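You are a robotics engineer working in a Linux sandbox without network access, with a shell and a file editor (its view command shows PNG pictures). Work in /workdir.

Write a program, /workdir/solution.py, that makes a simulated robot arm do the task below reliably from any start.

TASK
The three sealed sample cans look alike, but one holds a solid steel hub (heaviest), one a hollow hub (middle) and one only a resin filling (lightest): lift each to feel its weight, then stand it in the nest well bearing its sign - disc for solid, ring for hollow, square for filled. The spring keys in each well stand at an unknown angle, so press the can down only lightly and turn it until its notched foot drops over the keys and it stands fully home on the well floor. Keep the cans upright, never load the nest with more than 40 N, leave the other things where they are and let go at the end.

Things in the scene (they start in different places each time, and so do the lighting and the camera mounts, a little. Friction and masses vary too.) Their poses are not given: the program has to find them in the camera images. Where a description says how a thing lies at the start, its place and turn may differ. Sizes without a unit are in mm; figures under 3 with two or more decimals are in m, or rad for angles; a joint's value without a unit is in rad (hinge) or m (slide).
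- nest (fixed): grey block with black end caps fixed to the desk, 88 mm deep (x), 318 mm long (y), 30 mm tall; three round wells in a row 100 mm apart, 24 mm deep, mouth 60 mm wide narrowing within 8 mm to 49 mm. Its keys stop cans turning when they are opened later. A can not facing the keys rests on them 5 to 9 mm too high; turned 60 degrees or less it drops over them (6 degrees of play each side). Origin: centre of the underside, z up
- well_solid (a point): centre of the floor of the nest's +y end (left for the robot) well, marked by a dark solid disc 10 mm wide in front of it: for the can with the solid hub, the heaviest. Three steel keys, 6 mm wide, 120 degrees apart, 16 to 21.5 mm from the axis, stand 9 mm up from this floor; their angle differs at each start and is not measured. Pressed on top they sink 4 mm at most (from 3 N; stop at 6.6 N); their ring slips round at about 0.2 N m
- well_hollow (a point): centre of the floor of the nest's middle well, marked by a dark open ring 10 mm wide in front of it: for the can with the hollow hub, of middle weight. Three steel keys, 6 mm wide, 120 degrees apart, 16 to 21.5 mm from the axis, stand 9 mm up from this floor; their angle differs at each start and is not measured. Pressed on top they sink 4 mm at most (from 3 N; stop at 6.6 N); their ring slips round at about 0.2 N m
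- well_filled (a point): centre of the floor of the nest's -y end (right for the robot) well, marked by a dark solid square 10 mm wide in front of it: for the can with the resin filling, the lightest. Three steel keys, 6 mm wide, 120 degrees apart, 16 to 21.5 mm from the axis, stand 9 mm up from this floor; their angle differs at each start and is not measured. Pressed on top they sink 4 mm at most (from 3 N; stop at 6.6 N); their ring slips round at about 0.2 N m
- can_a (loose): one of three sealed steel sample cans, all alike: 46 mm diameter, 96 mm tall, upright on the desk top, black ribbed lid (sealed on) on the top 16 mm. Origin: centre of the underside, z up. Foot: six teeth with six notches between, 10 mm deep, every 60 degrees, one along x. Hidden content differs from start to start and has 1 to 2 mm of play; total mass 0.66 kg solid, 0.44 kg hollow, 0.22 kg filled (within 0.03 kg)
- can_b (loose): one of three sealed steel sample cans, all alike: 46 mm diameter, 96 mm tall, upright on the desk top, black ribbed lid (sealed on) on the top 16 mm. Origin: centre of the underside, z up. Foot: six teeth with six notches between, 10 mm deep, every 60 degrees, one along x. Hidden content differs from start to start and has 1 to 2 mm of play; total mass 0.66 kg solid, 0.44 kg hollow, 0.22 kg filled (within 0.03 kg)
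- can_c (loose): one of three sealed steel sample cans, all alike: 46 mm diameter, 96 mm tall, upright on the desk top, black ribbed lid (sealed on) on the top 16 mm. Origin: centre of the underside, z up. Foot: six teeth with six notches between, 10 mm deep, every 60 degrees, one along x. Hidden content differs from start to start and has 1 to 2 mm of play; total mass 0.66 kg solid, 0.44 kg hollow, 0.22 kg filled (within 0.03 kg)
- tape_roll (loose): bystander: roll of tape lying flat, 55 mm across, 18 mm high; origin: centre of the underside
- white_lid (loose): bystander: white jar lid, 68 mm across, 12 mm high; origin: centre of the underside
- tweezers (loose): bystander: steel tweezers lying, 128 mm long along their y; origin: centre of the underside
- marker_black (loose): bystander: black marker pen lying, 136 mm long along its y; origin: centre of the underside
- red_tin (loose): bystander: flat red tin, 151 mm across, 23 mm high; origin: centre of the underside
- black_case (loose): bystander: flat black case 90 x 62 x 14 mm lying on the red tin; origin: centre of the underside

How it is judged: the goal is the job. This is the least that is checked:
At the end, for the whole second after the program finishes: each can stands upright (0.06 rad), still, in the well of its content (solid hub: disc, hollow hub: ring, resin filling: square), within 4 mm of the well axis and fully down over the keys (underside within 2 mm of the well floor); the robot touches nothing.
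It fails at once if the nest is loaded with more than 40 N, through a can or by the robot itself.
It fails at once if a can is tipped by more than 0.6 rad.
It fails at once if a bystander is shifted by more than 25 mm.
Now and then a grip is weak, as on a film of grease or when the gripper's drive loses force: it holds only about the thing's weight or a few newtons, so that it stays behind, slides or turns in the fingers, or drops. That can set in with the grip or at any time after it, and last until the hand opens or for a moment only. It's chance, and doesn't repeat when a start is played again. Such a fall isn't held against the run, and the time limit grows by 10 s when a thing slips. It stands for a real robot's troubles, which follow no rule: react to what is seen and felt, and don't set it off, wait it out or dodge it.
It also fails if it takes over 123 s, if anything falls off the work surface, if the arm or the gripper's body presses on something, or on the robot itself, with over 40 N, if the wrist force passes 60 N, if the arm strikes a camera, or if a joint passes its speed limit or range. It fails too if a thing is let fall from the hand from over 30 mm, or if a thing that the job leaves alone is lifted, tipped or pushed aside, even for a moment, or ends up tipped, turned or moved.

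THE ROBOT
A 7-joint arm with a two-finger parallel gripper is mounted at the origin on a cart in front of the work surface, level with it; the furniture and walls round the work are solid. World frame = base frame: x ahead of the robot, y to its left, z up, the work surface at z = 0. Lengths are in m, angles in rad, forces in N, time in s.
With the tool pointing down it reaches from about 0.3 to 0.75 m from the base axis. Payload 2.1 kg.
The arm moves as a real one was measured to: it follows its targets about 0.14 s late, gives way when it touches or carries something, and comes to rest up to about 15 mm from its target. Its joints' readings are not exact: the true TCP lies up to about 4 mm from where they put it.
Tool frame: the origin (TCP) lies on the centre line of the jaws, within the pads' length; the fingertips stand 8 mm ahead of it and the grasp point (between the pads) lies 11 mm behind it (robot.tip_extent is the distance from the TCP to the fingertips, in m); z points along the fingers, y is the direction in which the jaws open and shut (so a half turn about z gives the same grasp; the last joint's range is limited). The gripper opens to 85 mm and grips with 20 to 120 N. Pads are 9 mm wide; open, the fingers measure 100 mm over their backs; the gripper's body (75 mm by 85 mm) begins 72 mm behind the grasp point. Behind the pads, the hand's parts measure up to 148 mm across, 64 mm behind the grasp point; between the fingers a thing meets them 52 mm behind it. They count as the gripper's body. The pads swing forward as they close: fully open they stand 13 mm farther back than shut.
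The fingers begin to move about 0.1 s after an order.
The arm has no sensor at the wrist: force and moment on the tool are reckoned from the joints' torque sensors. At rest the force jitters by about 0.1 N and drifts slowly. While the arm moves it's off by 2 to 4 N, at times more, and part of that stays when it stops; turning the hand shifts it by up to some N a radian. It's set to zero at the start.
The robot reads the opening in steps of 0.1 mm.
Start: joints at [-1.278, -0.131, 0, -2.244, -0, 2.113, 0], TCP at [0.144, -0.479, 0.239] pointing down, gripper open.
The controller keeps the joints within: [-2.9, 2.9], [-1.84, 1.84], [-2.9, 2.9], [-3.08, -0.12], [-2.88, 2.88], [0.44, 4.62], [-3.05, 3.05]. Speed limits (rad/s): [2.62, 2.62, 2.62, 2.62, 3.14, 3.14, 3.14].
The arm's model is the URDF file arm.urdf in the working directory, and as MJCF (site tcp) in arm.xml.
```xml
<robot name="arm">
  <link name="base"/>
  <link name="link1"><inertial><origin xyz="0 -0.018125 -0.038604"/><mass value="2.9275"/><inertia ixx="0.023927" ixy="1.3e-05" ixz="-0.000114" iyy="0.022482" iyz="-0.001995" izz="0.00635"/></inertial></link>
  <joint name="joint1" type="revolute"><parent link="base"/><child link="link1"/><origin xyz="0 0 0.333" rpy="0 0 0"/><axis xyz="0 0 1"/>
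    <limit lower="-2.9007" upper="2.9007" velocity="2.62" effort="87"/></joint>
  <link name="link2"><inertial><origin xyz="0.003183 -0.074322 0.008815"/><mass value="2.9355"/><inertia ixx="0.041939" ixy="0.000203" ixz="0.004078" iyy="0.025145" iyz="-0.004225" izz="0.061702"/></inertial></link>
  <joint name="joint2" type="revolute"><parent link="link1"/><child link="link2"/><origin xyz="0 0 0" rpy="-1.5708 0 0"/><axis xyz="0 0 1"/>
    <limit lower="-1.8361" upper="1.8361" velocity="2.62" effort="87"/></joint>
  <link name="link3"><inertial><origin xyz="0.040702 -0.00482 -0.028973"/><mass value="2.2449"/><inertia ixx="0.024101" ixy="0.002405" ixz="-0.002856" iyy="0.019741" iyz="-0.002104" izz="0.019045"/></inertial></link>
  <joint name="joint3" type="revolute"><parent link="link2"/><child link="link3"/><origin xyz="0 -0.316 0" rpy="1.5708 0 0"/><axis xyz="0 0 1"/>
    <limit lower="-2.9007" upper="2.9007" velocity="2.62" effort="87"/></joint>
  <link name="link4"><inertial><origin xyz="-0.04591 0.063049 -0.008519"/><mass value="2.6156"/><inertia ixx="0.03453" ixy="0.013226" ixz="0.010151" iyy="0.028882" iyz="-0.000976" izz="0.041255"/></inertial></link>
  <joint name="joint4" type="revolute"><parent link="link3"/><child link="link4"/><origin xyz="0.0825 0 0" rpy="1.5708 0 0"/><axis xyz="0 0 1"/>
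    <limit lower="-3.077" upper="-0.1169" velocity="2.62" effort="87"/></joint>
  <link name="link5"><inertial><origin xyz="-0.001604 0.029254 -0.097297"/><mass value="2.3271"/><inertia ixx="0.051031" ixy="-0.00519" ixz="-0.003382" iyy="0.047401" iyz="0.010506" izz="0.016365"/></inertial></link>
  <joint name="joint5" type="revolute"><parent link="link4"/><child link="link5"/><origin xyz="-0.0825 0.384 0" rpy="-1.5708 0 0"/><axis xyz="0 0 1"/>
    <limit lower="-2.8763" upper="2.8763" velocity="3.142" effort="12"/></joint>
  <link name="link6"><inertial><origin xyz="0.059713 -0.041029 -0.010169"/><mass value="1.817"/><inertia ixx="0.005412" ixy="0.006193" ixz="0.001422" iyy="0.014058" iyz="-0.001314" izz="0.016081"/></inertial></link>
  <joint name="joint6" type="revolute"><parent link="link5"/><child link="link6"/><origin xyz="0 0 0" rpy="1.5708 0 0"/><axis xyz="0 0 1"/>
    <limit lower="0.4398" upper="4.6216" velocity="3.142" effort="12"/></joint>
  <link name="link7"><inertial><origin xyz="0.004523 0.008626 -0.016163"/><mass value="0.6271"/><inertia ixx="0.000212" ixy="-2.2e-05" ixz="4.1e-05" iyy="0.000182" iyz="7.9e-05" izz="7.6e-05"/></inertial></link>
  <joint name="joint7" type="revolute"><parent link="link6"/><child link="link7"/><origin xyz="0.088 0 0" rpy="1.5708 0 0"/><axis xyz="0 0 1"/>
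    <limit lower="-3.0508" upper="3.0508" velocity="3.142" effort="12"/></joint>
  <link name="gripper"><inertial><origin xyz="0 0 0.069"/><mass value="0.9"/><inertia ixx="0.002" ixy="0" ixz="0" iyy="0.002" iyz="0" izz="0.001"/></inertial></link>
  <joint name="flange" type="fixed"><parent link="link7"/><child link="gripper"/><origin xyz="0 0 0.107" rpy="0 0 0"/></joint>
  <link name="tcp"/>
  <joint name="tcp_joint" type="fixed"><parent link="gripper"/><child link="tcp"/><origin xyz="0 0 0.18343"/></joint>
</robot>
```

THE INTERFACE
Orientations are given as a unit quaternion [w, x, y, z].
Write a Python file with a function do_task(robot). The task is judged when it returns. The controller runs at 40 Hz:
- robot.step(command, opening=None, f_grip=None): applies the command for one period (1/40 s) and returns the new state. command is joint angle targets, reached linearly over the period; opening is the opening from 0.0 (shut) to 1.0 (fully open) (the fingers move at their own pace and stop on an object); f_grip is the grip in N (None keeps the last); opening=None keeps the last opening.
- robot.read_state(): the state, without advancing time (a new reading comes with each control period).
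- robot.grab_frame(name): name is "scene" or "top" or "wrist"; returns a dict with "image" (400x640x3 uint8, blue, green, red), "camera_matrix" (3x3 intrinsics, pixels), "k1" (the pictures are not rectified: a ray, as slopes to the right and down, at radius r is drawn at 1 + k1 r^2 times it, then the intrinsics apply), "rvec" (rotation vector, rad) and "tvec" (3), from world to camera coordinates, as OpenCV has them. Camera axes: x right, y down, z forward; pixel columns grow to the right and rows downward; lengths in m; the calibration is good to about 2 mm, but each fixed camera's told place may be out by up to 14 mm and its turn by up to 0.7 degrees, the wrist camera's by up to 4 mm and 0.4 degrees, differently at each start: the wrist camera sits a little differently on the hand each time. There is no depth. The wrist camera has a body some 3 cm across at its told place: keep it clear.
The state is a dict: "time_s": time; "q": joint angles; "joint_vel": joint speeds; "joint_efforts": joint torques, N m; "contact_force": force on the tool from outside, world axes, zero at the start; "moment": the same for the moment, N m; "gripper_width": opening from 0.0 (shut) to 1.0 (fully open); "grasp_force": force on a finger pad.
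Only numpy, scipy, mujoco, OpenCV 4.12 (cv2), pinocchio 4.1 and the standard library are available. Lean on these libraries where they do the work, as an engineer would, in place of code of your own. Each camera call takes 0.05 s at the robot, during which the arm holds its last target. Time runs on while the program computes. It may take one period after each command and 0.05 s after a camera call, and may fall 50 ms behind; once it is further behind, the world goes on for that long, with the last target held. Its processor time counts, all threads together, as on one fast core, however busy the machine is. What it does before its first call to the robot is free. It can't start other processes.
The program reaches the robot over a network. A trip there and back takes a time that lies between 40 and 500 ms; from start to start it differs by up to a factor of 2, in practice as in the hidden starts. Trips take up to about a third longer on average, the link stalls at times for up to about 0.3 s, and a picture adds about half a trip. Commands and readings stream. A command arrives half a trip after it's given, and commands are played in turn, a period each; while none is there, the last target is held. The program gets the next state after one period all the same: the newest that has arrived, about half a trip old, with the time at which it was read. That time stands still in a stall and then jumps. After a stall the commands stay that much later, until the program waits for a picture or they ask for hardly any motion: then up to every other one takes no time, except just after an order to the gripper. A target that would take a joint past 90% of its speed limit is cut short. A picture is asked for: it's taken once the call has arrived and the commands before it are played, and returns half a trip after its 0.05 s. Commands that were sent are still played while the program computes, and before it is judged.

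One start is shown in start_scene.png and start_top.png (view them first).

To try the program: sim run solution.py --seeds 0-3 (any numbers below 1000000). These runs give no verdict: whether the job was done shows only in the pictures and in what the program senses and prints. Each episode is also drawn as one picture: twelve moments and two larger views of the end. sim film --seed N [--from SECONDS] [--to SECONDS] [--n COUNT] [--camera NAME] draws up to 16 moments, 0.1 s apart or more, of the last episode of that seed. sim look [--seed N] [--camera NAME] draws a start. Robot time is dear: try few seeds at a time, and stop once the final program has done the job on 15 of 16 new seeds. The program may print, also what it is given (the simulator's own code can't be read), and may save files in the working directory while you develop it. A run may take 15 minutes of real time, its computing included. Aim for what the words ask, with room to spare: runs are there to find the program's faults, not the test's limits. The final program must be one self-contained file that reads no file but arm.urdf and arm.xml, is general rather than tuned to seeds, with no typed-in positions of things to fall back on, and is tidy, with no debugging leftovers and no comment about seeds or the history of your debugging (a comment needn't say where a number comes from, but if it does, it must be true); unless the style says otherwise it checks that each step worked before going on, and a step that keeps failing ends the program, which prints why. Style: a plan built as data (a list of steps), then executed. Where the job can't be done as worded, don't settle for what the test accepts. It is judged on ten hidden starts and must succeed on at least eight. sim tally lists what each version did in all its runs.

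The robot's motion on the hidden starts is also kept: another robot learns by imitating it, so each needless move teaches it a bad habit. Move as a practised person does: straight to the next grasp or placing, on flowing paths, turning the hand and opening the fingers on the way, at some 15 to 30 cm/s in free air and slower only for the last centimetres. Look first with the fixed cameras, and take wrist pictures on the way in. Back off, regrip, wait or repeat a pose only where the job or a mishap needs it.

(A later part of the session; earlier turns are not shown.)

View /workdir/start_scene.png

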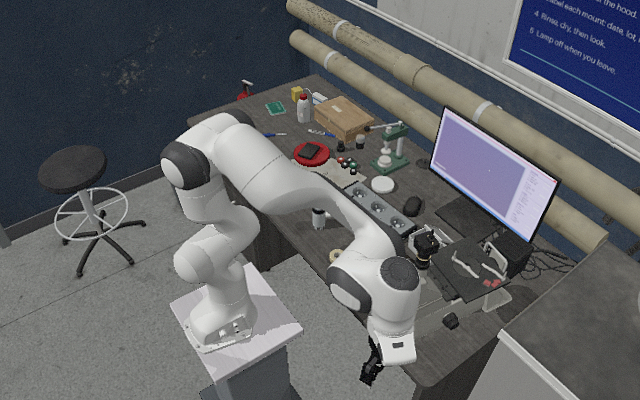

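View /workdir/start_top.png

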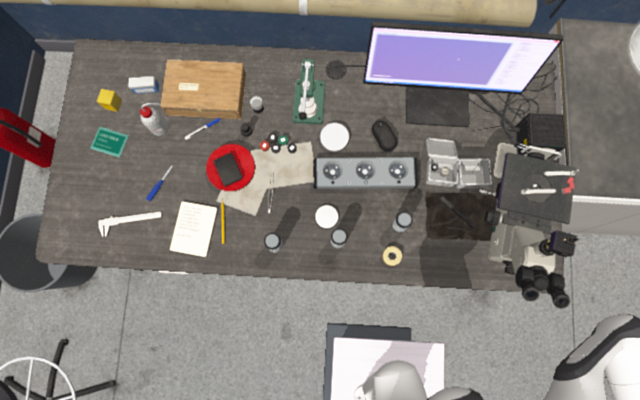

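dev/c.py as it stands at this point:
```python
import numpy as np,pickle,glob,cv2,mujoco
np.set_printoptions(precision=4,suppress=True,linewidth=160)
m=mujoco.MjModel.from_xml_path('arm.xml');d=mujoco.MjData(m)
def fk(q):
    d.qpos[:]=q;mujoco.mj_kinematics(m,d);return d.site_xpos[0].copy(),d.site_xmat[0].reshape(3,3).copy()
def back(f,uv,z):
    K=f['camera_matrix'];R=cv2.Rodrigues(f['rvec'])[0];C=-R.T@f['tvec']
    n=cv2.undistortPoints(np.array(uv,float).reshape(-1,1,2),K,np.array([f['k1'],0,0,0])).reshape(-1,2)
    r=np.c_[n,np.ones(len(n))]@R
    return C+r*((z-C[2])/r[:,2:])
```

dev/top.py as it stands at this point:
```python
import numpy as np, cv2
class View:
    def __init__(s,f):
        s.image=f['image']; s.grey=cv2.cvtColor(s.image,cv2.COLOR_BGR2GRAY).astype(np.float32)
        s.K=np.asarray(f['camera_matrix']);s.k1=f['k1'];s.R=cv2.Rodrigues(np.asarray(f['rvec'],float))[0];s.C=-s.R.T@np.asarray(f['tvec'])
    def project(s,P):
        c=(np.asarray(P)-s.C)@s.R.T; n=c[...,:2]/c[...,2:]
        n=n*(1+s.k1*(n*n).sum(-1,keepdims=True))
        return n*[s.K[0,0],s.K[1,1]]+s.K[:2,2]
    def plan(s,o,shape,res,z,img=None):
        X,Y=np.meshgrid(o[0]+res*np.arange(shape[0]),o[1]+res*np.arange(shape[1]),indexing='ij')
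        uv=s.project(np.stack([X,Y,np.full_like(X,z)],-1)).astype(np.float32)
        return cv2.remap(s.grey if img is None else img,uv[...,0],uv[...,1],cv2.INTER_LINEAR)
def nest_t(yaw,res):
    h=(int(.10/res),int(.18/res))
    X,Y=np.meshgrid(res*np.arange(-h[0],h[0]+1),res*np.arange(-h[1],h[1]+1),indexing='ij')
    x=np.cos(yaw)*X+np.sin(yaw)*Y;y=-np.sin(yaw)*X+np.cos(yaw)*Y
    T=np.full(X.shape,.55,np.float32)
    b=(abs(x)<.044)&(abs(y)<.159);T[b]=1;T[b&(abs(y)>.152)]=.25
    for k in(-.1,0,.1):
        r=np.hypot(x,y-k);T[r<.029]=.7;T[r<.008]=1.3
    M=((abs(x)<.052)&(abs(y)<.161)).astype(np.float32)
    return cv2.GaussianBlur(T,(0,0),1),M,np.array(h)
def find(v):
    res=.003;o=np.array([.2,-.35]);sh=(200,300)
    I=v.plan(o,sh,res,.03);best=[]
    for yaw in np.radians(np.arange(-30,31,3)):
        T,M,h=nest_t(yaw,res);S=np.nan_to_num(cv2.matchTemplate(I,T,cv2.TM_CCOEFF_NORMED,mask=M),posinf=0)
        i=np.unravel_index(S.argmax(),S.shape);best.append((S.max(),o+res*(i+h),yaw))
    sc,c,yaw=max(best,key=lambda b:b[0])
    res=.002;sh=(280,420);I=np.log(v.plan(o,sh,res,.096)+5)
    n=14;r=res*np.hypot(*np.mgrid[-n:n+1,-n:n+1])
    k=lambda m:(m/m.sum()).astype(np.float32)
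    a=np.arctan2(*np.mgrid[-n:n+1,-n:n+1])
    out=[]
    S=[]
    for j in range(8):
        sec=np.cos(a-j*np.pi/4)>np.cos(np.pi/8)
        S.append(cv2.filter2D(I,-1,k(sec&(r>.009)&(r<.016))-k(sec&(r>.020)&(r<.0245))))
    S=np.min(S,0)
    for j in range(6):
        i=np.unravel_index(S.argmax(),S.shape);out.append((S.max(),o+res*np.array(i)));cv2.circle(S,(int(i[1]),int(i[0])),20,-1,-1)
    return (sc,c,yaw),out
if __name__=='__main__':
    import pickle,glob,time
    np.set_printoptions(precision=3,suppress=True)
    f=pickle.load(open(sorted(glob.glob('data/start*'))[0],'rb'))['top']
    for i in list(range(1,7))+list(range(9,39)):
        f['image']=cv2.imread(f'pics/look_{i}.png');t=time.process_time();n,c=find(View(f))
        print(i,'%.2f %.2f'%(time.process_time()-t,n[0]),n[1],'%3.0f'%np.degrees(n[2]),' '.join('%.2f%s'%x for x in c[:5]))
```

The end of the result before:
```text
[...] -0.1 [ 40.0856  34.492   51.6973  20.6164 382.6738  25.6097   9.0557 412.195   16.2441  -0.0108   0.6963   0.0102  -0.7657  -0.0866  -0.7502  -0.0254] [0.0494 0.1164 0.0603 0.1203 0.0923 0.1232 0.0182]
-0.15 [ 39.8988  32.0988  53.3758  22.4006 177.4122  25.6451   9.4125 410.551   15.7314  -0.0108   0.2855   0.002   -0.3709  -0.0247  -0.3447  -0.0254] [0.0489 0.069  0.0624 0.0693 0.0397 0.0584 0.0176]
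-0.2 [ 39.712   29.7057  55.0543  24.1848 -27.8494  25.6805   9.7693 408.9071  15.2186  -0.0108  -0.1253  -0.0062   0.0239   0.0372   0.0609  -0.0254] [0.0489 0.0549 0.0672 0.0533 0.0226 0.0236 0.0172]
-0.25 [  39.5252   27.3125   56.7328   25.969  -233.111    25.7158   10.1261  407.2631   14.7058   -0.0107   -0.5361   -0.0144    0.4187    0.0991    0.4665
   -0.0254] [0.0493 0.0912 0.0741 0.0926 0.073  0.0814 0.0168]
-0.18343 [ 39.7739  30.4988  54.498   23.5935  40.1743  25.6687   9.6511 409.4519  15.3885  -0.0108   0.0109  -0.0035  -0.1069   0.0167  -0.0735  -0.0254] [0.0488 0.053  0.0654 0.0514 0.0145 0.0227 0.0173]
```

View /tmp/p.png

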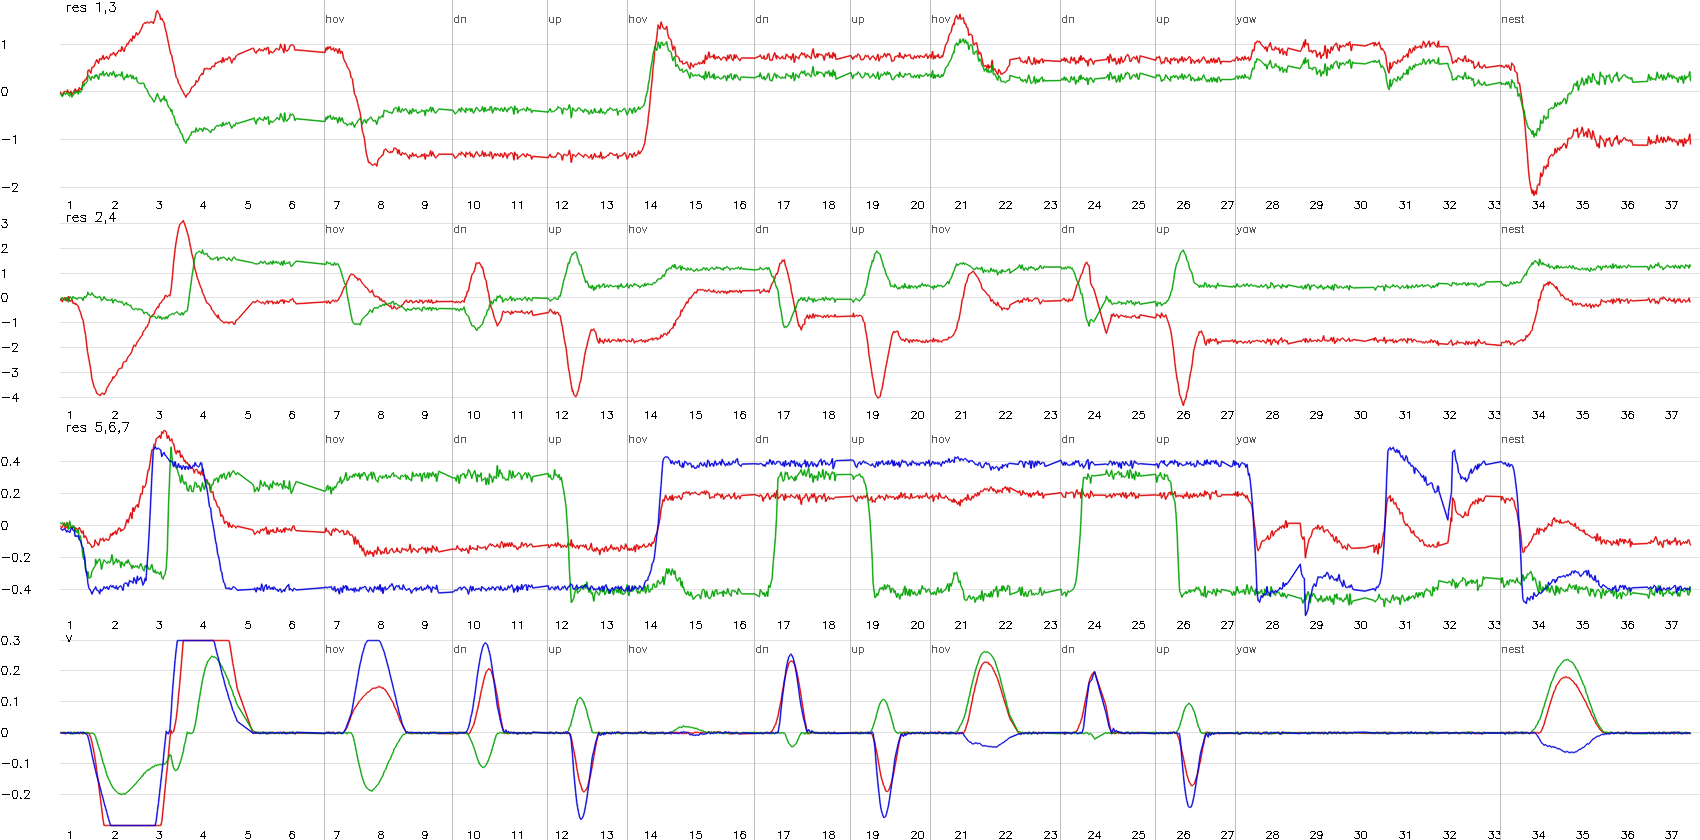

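```bash
cd /workdir; cat > /tmp/t4.py <<'E'
import sys;sys.path.insert(0,'dev')
from c import *;from top import View
ims=[]
for p in sorted(glob.glob('data/start*')):
    F=pickle.load(open(p,'rb'));v=View(F['wrist']);P,R=fk(F['s']['q'])
    im=cv2.resize(cv2.convertScaleAbs(v.image[235:345,120:420],alpha=2),None,fx=5,fy=5,interpolation=cv2.INTER_NEAREST)
    for s in(-1,1):
        pts=np.array([[-.0045,s*.0425,-.005],[.0045,s*.0425,-.005],[.0045,s*.0425,-.042],[-.0045,s*.0425,-.042]])
        uv=(v.project(P+pts@R.T)-[120,235]+.5)*5
        cv2.polylines(im,[uv.astype(np.int32)],True,(0,0,255))
    ims.append(im)
cv2.imwrite('/tmp/a.png',np.vstack(ims))
L,F=pickle.load(open('data/e1_103.pkl','rb'))
o=[]
for k in (3,9,11,13):
    v=View(F[k]);o.append(cv2.transpose(cv2.transpose(v.plan([.50,-.09],(380,800),.0005,.03,v.image))))
c=[View(F[k]).plan(np.array(p)-.05,(400,400),.00025,.096,F[k]['image']) for k,p in((5,(.464,.01)),(6,(.464,.01)),(9,(.49,.23)),(11,(.49,.23)))]
cv2.imwrite('/tmp/b.png',np.vstack([np.hstack(o[:2]),np.hstack(o[2:]),np.hstack(c)]))
E
python /tmp/t4.py
```

View /tmp/a.png

View /tmp/b.png

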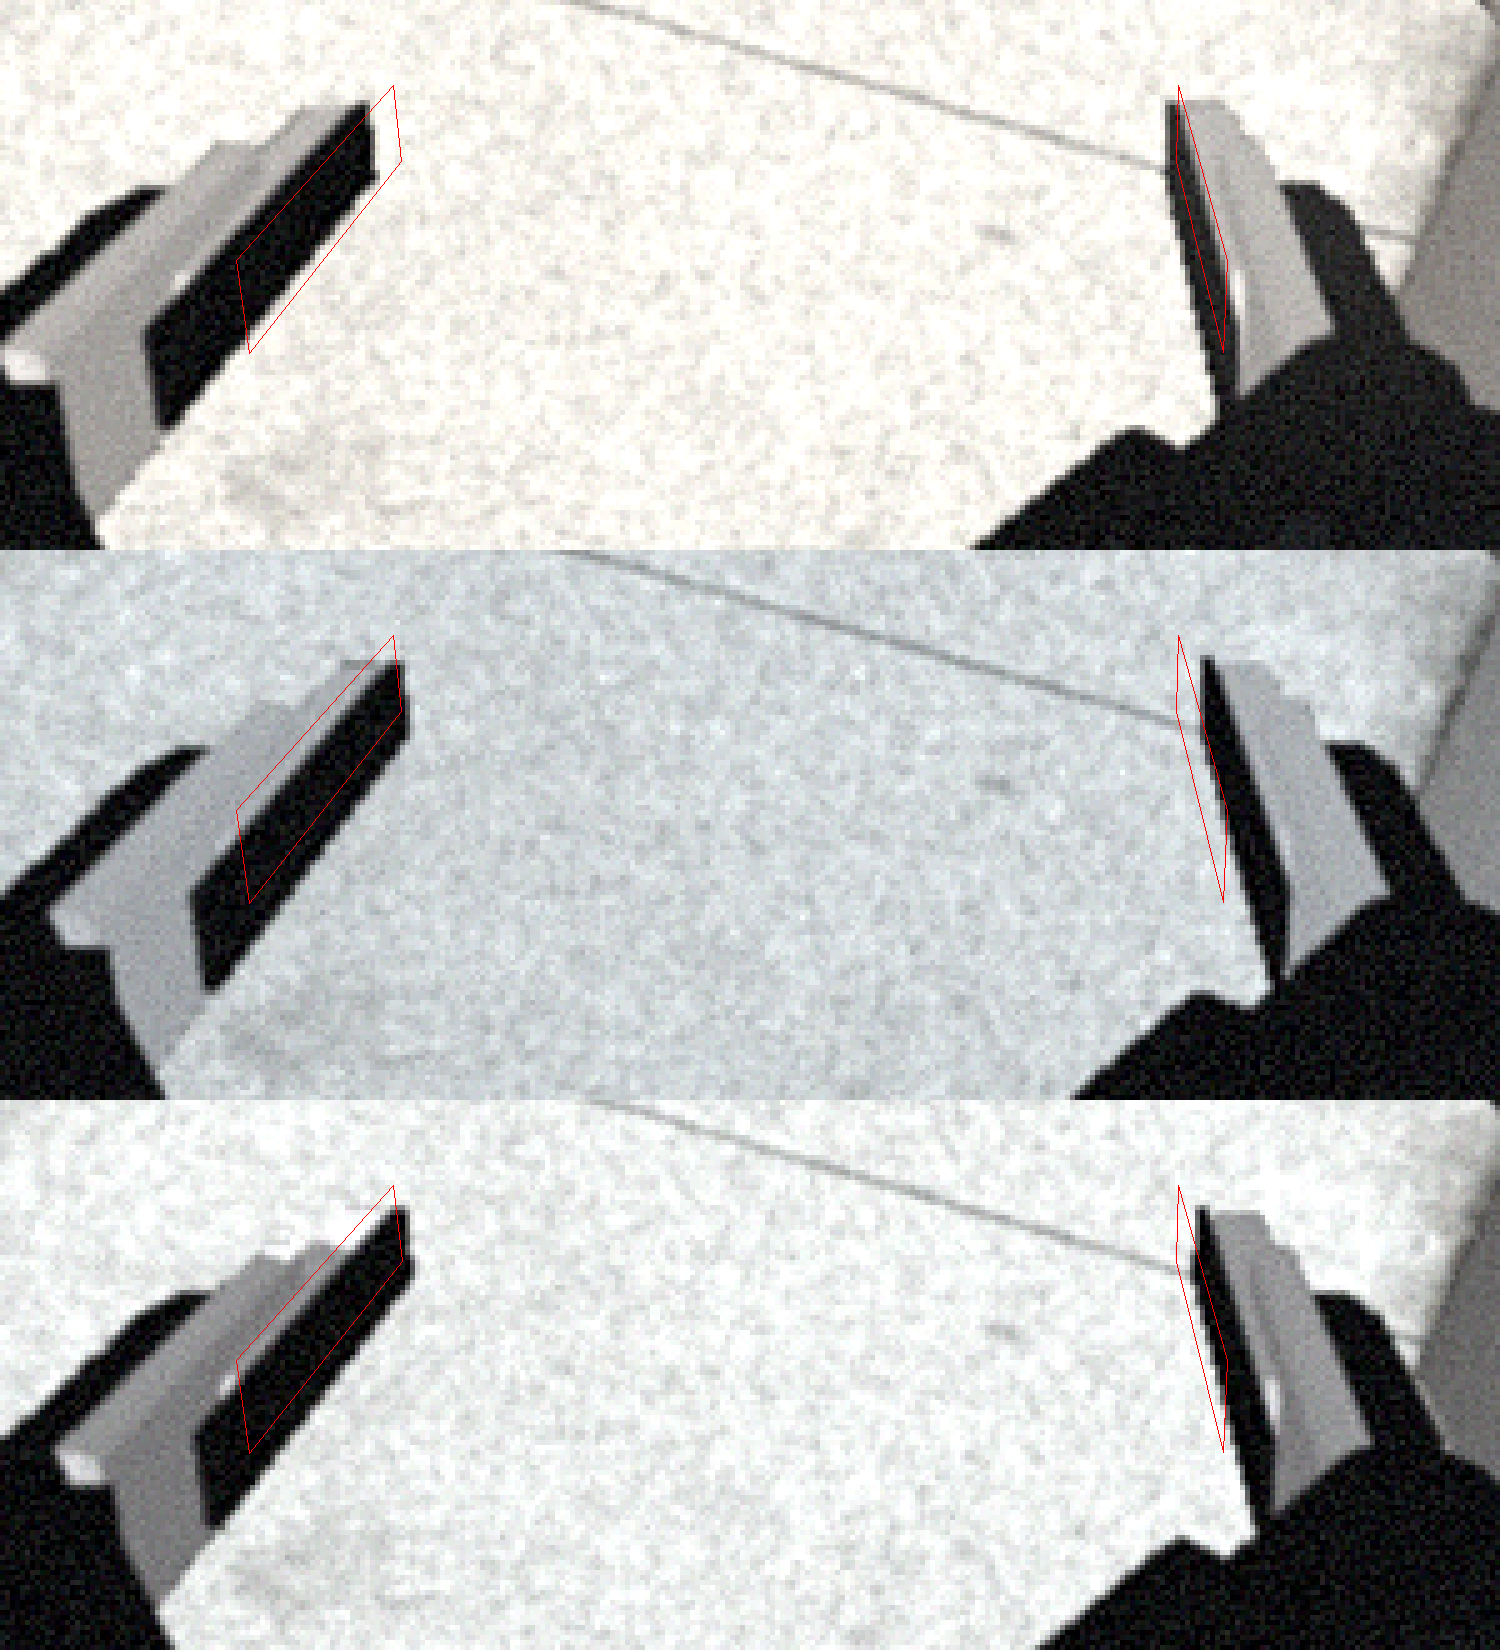

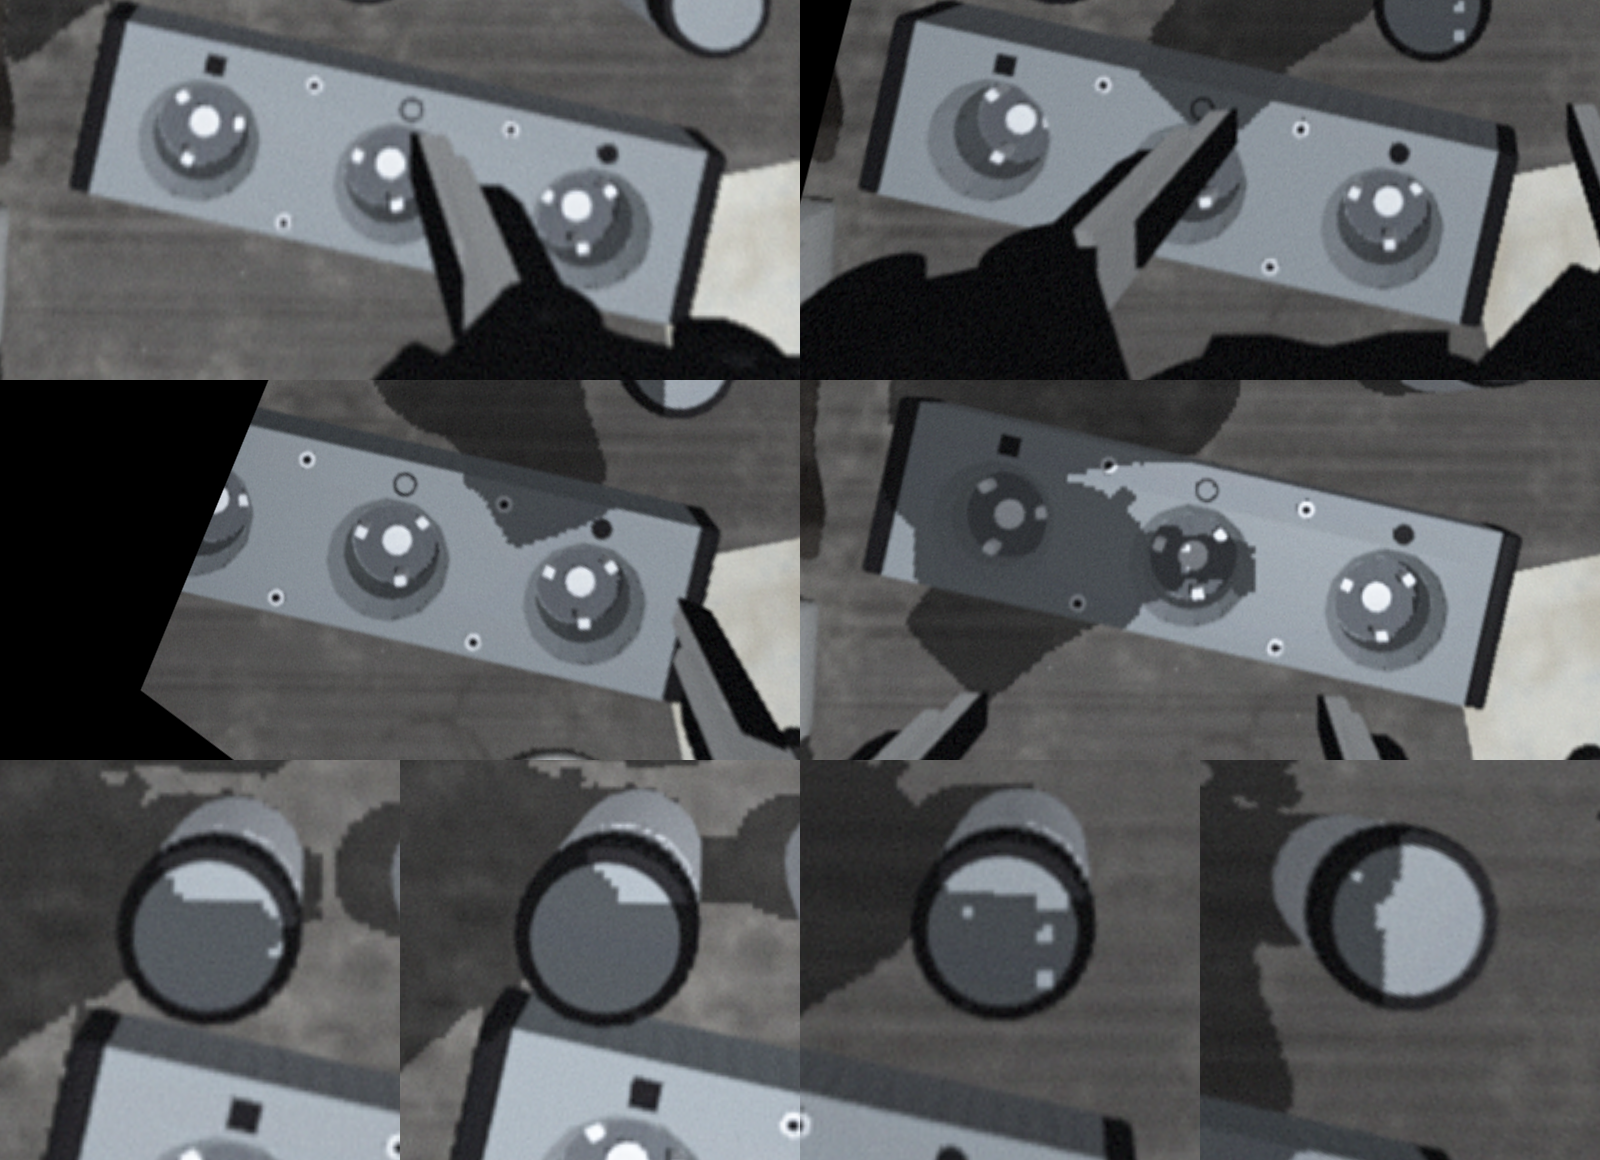

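```bash
cd /workdir; cat > dev/vis.py <<'E'
# ---------------------------------------------------------------- pictures

class View:
    """A picture with its camera model; `shift` corrects the camera's place (camera axes)."""

    def __init__(self, frame, shift=(0.0, 0.0, 0.0)):
        self.grey = cv2.cvtColor(frame["image"], cv2.COLOR_BGR2GRAY).astype(np.float32)
        self.matrix = np.asarray(frame["camera_matrix"], float)
        self.k1 = frame["k1"]
        self.rot = cv2.Rodrigues(np.asarray(frame["rvec"], float))[0]
        self.place = self.rot.T @ (np.asarray(shift) - np.asarray(frame["tvec"]))

    def project(self, points):
        local = (points - self.place) @ self.rot.T
        slope = local[..., :2] / np.maximum(local[..., 2:], 1e-3)
        slope = slope * (1 + self.k1 * np.minimum((slope ** 2).sum(-1, keepdims=True), 2.0))
        return slope * np.diag(self.matrix)[:2] + self.matrix[:2, 2]

    def sample(self, points):
        """Brightness at a 2-D array of world points."""
        pixels = self.project(points).astype(np.float32)
        return cv2.remap(self.grey, pixels, None, cv2.INTER_LINEAR, borderMode=cv2.BORDER_REPLICATE)

    def plan(self, centre, half, cell):
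        """The level plane round `centre`, seen from above: its points and their brightness."""
        points = level_grid(half, cell) + centre
        return points, self.sample(points)


def level_grid(half, cell):
    nx, ny = (round(h / cell) for h in half)
    x, y = np.mgrid[-nx:nx + 1, -ny:ny + 1] * cell
    return np.dstack([x, y, 0 * x])


def turn_z(angle):
    return Rotation.from_rotvec([0, 0, angle]).as_matrix()


# An outline is an array of rows (point, unit normal towards the brighter side).

def circle(x, y, radius, count, outward):
    angle = np.linspace(0, 2 * np.pi, count, endpoint=False)
    ray = np.c_[np.cos(angle), np.sin(angle), 0 * angle]
    return np.hstack([[x, y, 0] + radius * ray, outward * ray])


def line(start, end, normal, count):
    return np.hstack([np.linspace(start, end, count), np.tile(normal, (count, 1))])


LID_OUTLINE = circle(0, 0, LID_DISC_RADIUS, 64, -1)
NEST_OUTLINE = np.vstack(
    [circle(0, y, MOUTH_RADIUS, 32, 1) for y in WELL_Y.values()]
    + [circle(SIGN_X, y, SIGN_RADIUS, 12, 1) for y in WELL_Y.values()]
    + [line([-0.038, s * CAP_Y, 0], [0.038, s * CAP_Y, 0], [0, -s, 0], 16) for s in (-1, 1)]
    + [line([s * NEST_HALF[0], -0.14, 0], [s * NEST_HALF[0], 0.14, 0], [-s, 0, 0], 24) for s in (-1, 1)])
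PAD_OUTLINE = np.vstack(
    [line([PAD_HALF, s * JAW_SPAN / 2, OPEN_TIP - 0.003], [PAD_HALF, s * JAW_SPAN / 2, OPEN_TIP - 0.035],
          [1, 0, 0], 20) for s in (-1, 1)]
    + [line([-0.003, s * JAW_SPAN / 2, OPEN_TIP], [0.003, s * JAW_SPAN / 2, OPEN_TIP], [0, -s, 0], 8)
       for s in (-1, 1)])


def placed(outline, rot, origin):
    return np.hstack([outline[:, :3] @ rot.T + origin, outline[:, 3:] @ rot.T])


def fit_outline(view, model, guess, reaches):
    """Fit the outline model(params) to the edges in the picture, searching ever more narrowly.

    Returns the parameters and the share of the outline that lies on an edge.
    """
    params, share = np.array(guess, float), 0.0
    for reach in reaches:
        outline = model(params)
        points, normals = outline[:, :3], outline[:, 3:]
        along = np.linspace(-reach, reach, 25)
        profile = view.sample(points[:, None] + along[:, None] * normals[:, None])
        rise = gaussian_filter1d(profile, 0.0005 / (along[1] - along[0]), order=1, mode="nearest")
        peak = rise.argmax(1)
        seen = (peak > 1) & (peak < 23)
        rows, peak = np.arange(len(peak)), np.clip(peak, 1, 23)
        before, top, after = (rise[rows, peak + k] for k in (-1, 0, 1))
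        seen &= top / (along[1] - along[0]) > MIN_CONTRAST * (profile[rows, peak] + 10)
        if seen.sum() < 12:
            return params, 0.0
        bend = np.minimum(before - 2 * top + after, -1e-6)
        offset = along[peak] + (along[1] - along[0]) * np.clip((before - after) / (2 * bend), -1, 1)
        edges = (points + offset[:, None] * normals)[seen]
        pixels = view.project(edges)
        across = view.project(edges + 0.001 * normals[seen]) - pixels
        across /= np.linalg.norm(across, axis=1, keepdims=True)

        def misfit(p):
            return ((view.project(model(p)[seen, :3]) - pixels) * across).sum(1)

        fit = least_squares(misfit, params, loss="soft_l1" if reach == reaches[0] else "cauchy",
                            f_scale=0.5, x_scale=0.001, max_nfev=15)
        params, share = fit.x, (np.abs(fit.fun) < 0.8).sum() / len(seen)
    return params, share


def match_outline(view, outline, centre, half, cell=0.0015):
    """Where, within `half` of `centre`, a level outline best follows the picture's edges."""
    size = np.round(np.abs(outline[:, :2]).max(0) / cell).astype(int)
    points, plan = view.plan(centre, np.asarray(half) + size * cell, cell)
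    slope = np.dstack(np.gradient(cv2.GaussianBlur(np.log(plan + 10), (0, 0), 0.8)))
    slope /= np.linalg.norm(slope, axis=2, keepdims=True) + 0.03
    template = np.zeros((*(2 * size + 1), 2), np.float32)
    np.add.at(template, tuple((np.round(outline[:, :2] / cell).astype(int) + size).T), outline[:, 3:5])
    score = cv2.matchTemplate(slope, template, cv2.TM_CCORR) / len(outline)
    return points[size[0]:-size[0], size[1]:-size[1]], score


def best_of(points, score):
    index = np.unravel_index(score.argmax(), score.shape)
    return score[index], points[index]


def refine_lid(view, guess):
    """Centre of a can's top, its distance judged from its size; None if no lid is there."""
    lid, share = fit_outline(view, lambda p: placed(LID_OUTLINE, np.eye(3), p), guess, (0.004, 0.002, 0.002))
    return lid if share > 0.6 else None


def find_lid(view, guess, radius, rises=(0.0,)):
    """Search for a can's top within `radius` of `guess`, at each of the heights `rises` above it."""
    matches = [best_of(*match_outline(view, LID_OUTLINE, guess + [0, 0, rise], (radius, radius)))
               for rise in rises]
    return refine_lid(view, max(matches, key=lambda match: match[0])[1])


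def refine_nest(view, nest):
    """Nest pose (x, y, z of its top face's centre, and yaw), and the share of it that was seen."""
    return fit_outline(view, lambda p: placed(NEST_OUTLINE, turn_z(p[3]), p[:3]), nest, (0.005, 0.003, 0.002))


def find_nest(view, centre, half, yaws, cell):
    matches = [(*best_of(*match_outline(view, placed(NEST_OUTLINE, turn_z(yaw), 0), centre, half, cell)), yaw)
               for yaw in yaws]
    score, place, yaw = max(matches, key=lambda match: match[0])
    return np.r_[place, yaw], score
E
cat > dev/head.py <<'E'
import cv2,numpy as np
from scipy.spatial.transform import Rotation
from scipy.optimize import least_squares
from scipy.ndimage import gaussian_filter1d
LID_DISC_RADIUS=.0192;MOUTH_RADIUS=.03;WELL_Y=dict(solid=.1,hollow=0,filled=-.1);SIGN_X=-.038;SIGN_RADIUS=.005;CAP_Y=.151;NEST_HALF=(.044,.159)
PAD_HALF=.0045;JAW_SPAN=.085;OPEN_TIP=-.005;MIN_CONTRAST=30
E
cat > /tmp/t5.py <<'E'
import sys,time;sys.path.insert(0,'dev')
from c import *
exec(open('dev/head.py').read()+open('dev/vis.py').read())
def pads(f,q):
    v=View(f);P,R=fk(q);p,s=fit_outline(v,lambda p:placed(PAD_OUTLINE,R,P+R@p),[0,0,0],(.007,.003,.002));print('pads',p*1e3,s);return -v.rot@R@p
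for p in sorted(glob.glob('data/start*')):
    F=pickle.load(open(p,'rb'));pads(F['wrist'],F['s']['q'])
L,F=pickle.load(open('data/e1_103.pkl','rb'))
sh=pads(F[1],F[1]['s']['q'])
cans=[(.464,.01),(.468,.084),(.49,.23)]
for shift in ((0,0,0),sh):
  for k,f in enumerate(F):
    if k<2 or f['name']!='wrist':continue
    v=View(f,shift);t=time.process_time()
    o=[find_lid(v,np.r_[c,.096],.03) for c in cans];t1=time.process_time()
    n,sc=find_nest(v,np.array([.596,.103,.03]),(.04,.04),-.21+np.array([-.03,0,.03]),.002);n,s=refine_nest(v,n)
    print(k,f['tag'],*[None if x is None else (x*1e3).round(1) for x in o],(n*1e3).round(1),'%.2f %.2f  %.3f %.3f'%(sc,s,t1-t,time.process_time()-t1))
f=F[0];fs=F[4]
for z in(.25,.3,.35):print(back(f,[[533,266],[563,271]],z))
cv2.imwrite('/tmp/a.png',np.hstack([cv2.resize(fs['image'][100:320,330:530],None,fx=4,fy=4),cv2.resize(f['image'][100:320,440:640],None,fx=4,fy=4)]))
E
python /tmp/t5.py
```

View /tmp/a.png

```text
pads [ 0.2389  1.5859 -3.3265] 0.7857142857142857
pads [ 1.0087 -2.1783 -3.6552] 0.7857142857142857
pads [ 1.3628 -1.7411 -1.66  ] 0.8035714285714286
pads [ 1.0113 -2.1781 -3.6392] 0.8035714285714286
2 go [459.   11.4  86.5] [462.3  89.   88.5] [485.  238.   89.7] [ 592.5  106.9   29.5 -223.6] 0.52 0.54  0.017 0.024
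3 go [458.8  11.5  87.1] [462.3  89.   88.3] [485.  238.1  89.5] [ 593.2  107.2   28.1 -223.2] 0.52 0.61  0.016 0.021
5 hov [459.6  11.3  90.3] [463.3  88.8  90.9] [486.3 237.9  91.7] [ 596.   106.8   26.4 -222.1] 0.47 0.42  0.016 0.023
6 dn [460.   10.5  91.5] [463.7  88.3  91.9] [487.1 237.9  92.1] [ 592.8  106.    27.4 -197.7] 0.40 0.41  0.019 0.024
7 hov [458.9   8.6  90.5] [462.7  86.2  90.5] [485.9 235.8  91. ] [ 591.7  104.8   31.2 -221.1] 0.42 0.55  0.018 0.020
8 dn [459.1   8.1  92.2] [463.1  85.6  91.7] [486.4 235.5  91.8] [ 591.8  104.1   31.4 -218.4] 0.17 0.47  0.018 0.022
9 hov None [460.9  80.9  92.3] [484.5 230.   90. ] [ 590.7  103.5   32.2 -220.5] 0.58 0.52  0.020 0.020
10 dn None [461.2  80.5  93.7] [484.8 229.8  92. ] [ 590.8  103.4   33.2 -219.2] 0.36 0.49  0.022 0.019
11 yaw None [457.3  83.8  92.8] [480.7 233.2  91.2] [ 589.   104.3   31.8 -222.5] 0.45 0.48  0.022 0.024
12 yaw None None [482.4 225.5  91.1] [ 585.8   99.1   27.2 -229.6] 0.28 0.45  0.025 0.021
13 nest [455.2   8.3  92.9] [458.7  85.4  91.7] [482.  235.3  91.6] [ 592.9  105.2   28.6 -224.7] 0.55 0.42  0.018 0.025
14 nest [455.2   8.2  92.7] [458.7  85.4  91.8] [482.  235.3  91.6] [ 593.   105.    28.4 -223.8] 0.54 0.47  0.019 0.025
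2 go [458.    9.2  82.9] [461.2  86.8  84.9] [483.9 235.9  86.1] [ 591.5  104.7   25.6 -224. ] 0.50 0.54  0.018 0.025
3 go [457.8   9.3  83.4] [461.2  86.8  84.7] [483.9 235.9  85.9] [ 592.1  105.    24.6 -223.2] 0.51 0.60  0.018 0.022
5 hov [458.5   9.1  86.6] [462.2  86.6  87.2] [485.2 235.8  88.1] [ 591.2  103.3   28.1 -223.7] 0.44 0.50  0.019 0.020
6 dn [459.    8.3  87.9] [462.7  86.1  88.3] [486.1 235.7  88.4] [ 592.   103.6   23.7 -197.1] 0.31 0.42  0.021 0.025
7 hov [458.    6.4  86.9] [461.8  84.   86.8] [484.9 233.6  87.4] [ 590.6  102.6   27.7 -221.3] 0.39 0.57  0.019 0.019
8 dn [458.    5.9  88.5] [462.   83.4  88. ] [485.3 233.3  88.2] [ 588.6  102.7   29.6 -208.6] 0.21 0.48  0.019 0.020
9 hov None [459.9  78.7  88.6] [483.5 227.8  86.3] [ 589.7  101.3   28.6 -220.6] 0.54 0.52  0.021 0.018
10 dn None [460.1  78.3  90.1] [483.8 227.6  88.3] [ 589.8  101.2   29.6 -219.4] 0.38 0.49  0.023 0.019
11 yaw None [458.9  82.1  89.1] [482.4 231.4  87.5] [ 590.3  102.6   28.2 -226.3] 0.44 0.44  0.023 0.023
12 yaw None None [480.1 225.6  87.4] [ 588.8   98.2   25.3 -181.1] 0.24 0.42  0.023 0.025
13 nest [454.2   6.1  89.3] [457.7  83.2  88.1] [481.  233.2  87.9] [ 592.1  102.9   24.7 -223.1] 0.53 0.44  0.021 0.025
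14 nest [454.1   6.   89.1] [457.7  83.2  88.2] [481.  233.1  88. ] [ 592.1  102.8   24.6 -223.6] 0.53 0.43  0.021 0.025
[[ 0.3253 -0.2948  0.25  ]
 [ 0.3122 -0.3703  0.25  ]]
[[ 0.3224 -0.2733  0.3   ]
 [ 0.3098 -0.3457  0.3   ]]
[[ 0.3194 -0.2518  0.35  ]
 [ 0.3074 -0.3211  0.35  ]]
```

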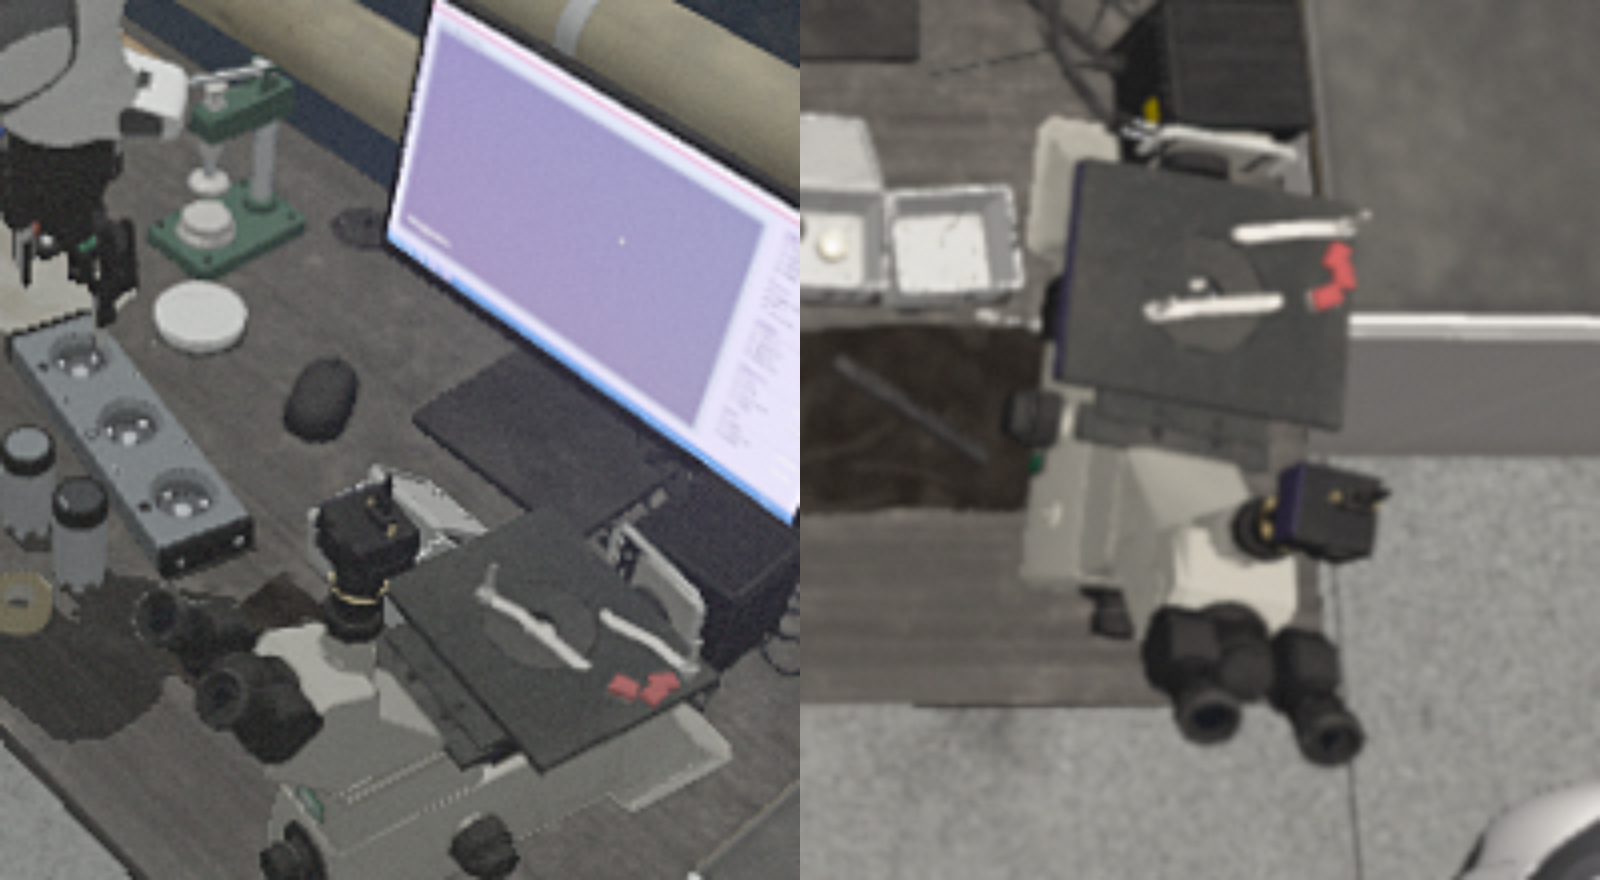

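```bash
cd /workdir; for s in $(seq 0 23); do sim look --seed $s --camera wrist; done | tail -1
cat > /tmp/t6.py <<'E'
import sys,time;sys.path.insert(0,'dev')
from c import *
exec(open('dev/head.py').read()+open('dev/vis.py').read())
L,F=pickle.load(open('data/e1_103.pkl','rb'))
f=dict(F[1]);P,R=fk(f['s']['q']);o=[]
for i in range(39,63):
    f['image']=cv2.imread(f'pics/look_{i}.png');v=View(f)
    p,s=fit_outline(v,lambda p:placed(PAD_OUTLINE,R,P+R@p),[0,0,0],(.007,.003,.002));o.append(np.r_[p*1e3,s])
o=np.array(o);print(o.round(2),o.mean(0),o.std(0))
cans=[(.464,.01),(.468,.084),(.49,.23)];obs=[]
for k,f in enumerate(F):
    if k<3 or f['name']!='wrist':continue
    v=View(f)
    for j,c in enumerate(cans):
        x=find_lid(v,np.r_[c,.096],.03)
        if x is not None:obs.append((k,j,v,v.rot@(x-v.place)))
def res(p):
    r=[]
    for k,j,v,l in obs:
        c=p[3*j:3*j+3];m=Rotation.from_rotvec(p[12:15]).apply(v.rot@(c-v.place))+p[9:12]
        r+=list((m[:2]/m[2]-l[:2]/l[2])*l[2]*1e3)+[(m[2]-l[2]*p[15])*1e3]
    return np.r_[r,p[9:12]*300,p[12:15]*200]
f=least_squares(res,np.r_[np.c_[cans,[.096]*3].ravel(),np.zeros(6),1]);print(f.x)
for o,r in zip(obs,f.fun[:-6].reshape(-1,3)):print(o[:2],r.round(1))
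# nest dims
for k in (3,11,13):
    v=View(F[k]);n,_=find_nest(v,np.array([.596,.103,.03]),(.04,.04),-.21+np.array([-.03,0,.03]),.002);n,s=refine_nest(v,n)
    for name,sl in [('m%d'%i,slice(32*i,32*i+32)) for i in range(3)]+[('s%d'%i,slice(96+12*i,108+12*i)) for i in range(3)]+[('c-',slice(132,148)),('c+',slice(148,164)),('x-',slice(164,188)),('x+',slice(188,212))]:
        O=placed(NEST_OUTLINE[sl],turn_z(n[3]),n[:3]);al=np.linspace(-.004,.004,81)
        pr=gaussian_filter1d(v.sample(O[:,None,:3]+al[:,None]*O[:,None,3:]),4,order=1,mode='nearest');t=al[pr.argmax(1)]*1e3
        print(k,name,np.median(t).round(2),t.round(1) if name[0]=='s' else np.percentile(t,[25,75]))
E
python /tmp/t6.py
```

```text
picture: /workdir/pics/look_62.png
[[  0.99  -2.2   -3.66   0.82]
 [  0.29   1.59  -3.28   0.77]
 [  1.39  -1.76  -1.73   0.8 ]
 [ -1.45  -1.03  -3.9    0.82]
 [ -2.07  -1.01   0.97   0.8 ]
 [ -4.39  -1.95  -0.29   0.82]
 [ -0.97  -2.21  -5.1    0.82]
 [ -0.98  -0.04  -3.23   0.77]
 [ -0.55   0.29  -2.7    0.79]
 [ -1.4   -2.66  -3.01   0.82]
 [  1.27   1.64  -0.25   0.77]
 [  1.51  -2.36  -0.51   0.79]
 [ -2.62  -0.77  -5.25   0.79]
 [ -1.42  -3.12  -3.76   0.73]
 [  0.49  -1.79  -2.55   0.8 ]
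 [-11.89   3.83 -15.72   0.21]
 [  0.74  -0.43  -4.36   0.79]
 [ -3.93  -0.42  -4.68   0.8 ]
 [  0.85  -1.53  -4.74   0.79]
 [ -0.73   0.94  -2.25   0.75]
 [ -1.15  -1.04  -3.41   0.75]
 [ -2.64  -1.2   -3.03   0.79]
 [  0.18  -1.51  -0.48   0.8 ]
 [ -0.48  -1.4   -5.3    0.79]] [-1.2076 -0.8402 -3.4256  0.7656] [2.7242 1.5586 3.0798 0.1175]
[0.4556 0.0098 0.0997 0.4588 0.0844 0.1    0.4808 0.229  0.0995 0.0016 0.0029 0.0007 0.0063 0.0018 0.0039 0.9654]
(3, 0) [-1.2  0.1 -0.2]
(3, 1) [-1.5  0.1  0.5]
(3, 2) [-1.9  0.3  2.1]
(5, 0) [-0.4 -0.  -0.6]
(5, 1) [-0.5 -0.1 -0.5]
(5, 2) [-0.5 -0.2  0.6]
(6, 0) [ 0.2  0.  -1. ]
(6, 1) [ 0.1 -0.  -1.1]
(6, 2) [ 0.6 -0.2 -0.8]
(7, 0) [ 0.   0.3 -0.2]
(7, 1) [-0.2  0.3 -0.8]
(7, 2) [-0.1  0.2  0. ]
(8, 0) [ 0.4  0.2 -0.2]
(8, 1) [ 0.1  0.2 -1.2]
(8, 2) [ 0.5  0.1 -0.8]
(9, 1) [0.8 0.4 1.2]
(9, 2) [ 0.5  0.5 -0.7]
(10, 1) [1.1 0.2 1.1]
(10, 2) [ 0.5  0.1 -0.4]
(11, 1) [-0.2  0.2  0.5]
(11, 2) [0.1 0.2 0.3]
(12, 2) [ 0.7 -0.   0.2]
(13, 0) [ 0.5 -0.3  1.1]
(13, 1) [-0.1 -0.6 -0.5]
(13, 2) [-0.1 -0.6 -0.4]
(14, 0) [ 0.5 -0.3  0.9]
(14, 1) [-0.1 -0.6 -0.4]
(14, 2) [-0.  -0.6 -0.3]
3 m0 0.7 [0.2 1.3]
3 m1 0.35 [-0.175  1.15 ]
3 m2 0.3 [-0.15   0.825]
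3 s0 -0.35 [-1.8 -0.4  0.4  1.1  1.8  1.6  1.  -0.3 -1.  -0.7 -1.8 -1.8]
3 s1 1.25 [0.9 1.  1.1 1.2 1.3 2.4 2.4 2.  1.6 1.5 0.6 0.6]
3 s2 0.15 [-0.3 -0.2 -0.8 -0.6 -0.2  1.4  0.5  1.   1.6  1.2  1.3 -0.5]
3 c- 1.9 [1.7 2.1]
3 c+ 1.05 [0.875 1.3  ]
3 x- -0.95 [-3.6  1.8]
3 x+ 1.5 [-2.85   3.325]
11 m0 0.2 [0.  0.4]
11 m1 0.2 [-0.025  0.425]
11 m2 -0.15 [-0.95  0.5 ]
11 s0 0.0 [-0.5 -0.3  0.2  0.2  0.3  0.6  0.5  0.   0.   0.  -0.3 -0.4]
11 s1 0.95 [0.6 0.6 0.8 0.7 1.3 1.3 1.6 1.5 1.4 1.1 0.8 0.7]
11 s2 -0.05 [-0.3  1.8  2.2  0.8 -2.5 -3.  -3.  -2.3  2.4  0.2  1.2 -0.5]
11 c- 2.1 [-1.7    3.225]
11 c+ 2.8 [2.7 3.1]
11 x- -0.35 [-1.9  1.4]
11 x+ -0.8 [-1.95   1.725]
13 m0 0.45 [0.1   0.925]
13 m1 0.5 [0.15 1.4 ]
13 m2 -0.05 [-2.3   1.35]
13 s0 0.0 [-1.  -0.5  0.2  1.1  1.2  1.1  1.1  0.3 -0.2 -0.4 -0.6 -1.2]
13 s1 1.05 [0.5 0.5 0.2 0.4 0.7 1.1 1.8 2.3 2.2 1.5 1.5 1. ]
13 s2 0.15 [-0.3 -0.3 -1.4 -2.1 -1.9  0.3  0.2  1.   3.4  2.3  2.6  0.1]
13 c- 0.1 [0.075 0.2  ]
13 c+ 1.6 [1.6 1.7]
13 x- 1.2 [-1.275  2.55 ]
13 x+ 3.3 [-0.6  3.6]
```

```bash
cd /workdir; cat > /tmp/t6.py <<'E'
import sys,time;sys.path.insert(0,'dev')
from c import *
exec(open('dev/head.py').read()+open('dev/vis.py').read())
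L,F=pickle.load(open('data/e1_103.pkl','rb'))
def out(p):
    return np.vstack([circle(0, y, p[0], 32, 1) for y in (.1,0,-.1)]+[circle(p[1],y,r,12,1) for y,r in((.1,p[2]),(0,p[3]))]
    +[line([-.044,s*p[4],0],[.032,s*p[4],0],[0,-s,0],16) for s in(-1,1)]+[line([p[5],-.14,0],[p[5],.14,0],[1,0,0],24),line([p[6],-.14,0],[p[6],.14,0],[-1,0,0],24)])
for k in (3,7,9,11,13):
    v=View(F[k]);p,s=fit_outline(v,lambda p:placed(out(p[3:]),turn_z(p[2]),np.r_[p[:2],.033]),[.593,.105,-.223,.03,-.038,.005,.006,.15,-.05,.038],(.004,.003,.002,.002));print(k,(p*1e3).round(1),s)
cv2.imwrite('/tmp/a.png',cv2.resize(cv2.convertScaleAbs(cv2.imread('pics/look_54.png')[200:380,100:450],alpha=2),None,fx=3,fy=3))
E
python /tmp/t6.py
```

View /tmp/a.png

```text
3 [ 590.8  106.9 -221.8   30.   -38.3    5.     6.5  147.6  -50.1   37.5] 0.9
7 [ 590.9  104.8 -224.    30.   -38.3    4.9    6.2  147.2  -50.    37.5] 0.755
9 [ 590.4  103.8 -220.2   30.1  -38.4    5.     6.2  147.6  -50.    37.5] 0.89
11 [ 588.2  104.3 -224.1   30.1  -38.2    5.     6.1  147.8  -43.3   37.9] 0.705
13 [ 592.   104.7 -221.5   30.2  -38.5    5.     6.1  147.9  -50.1   38. ] 0.835
```

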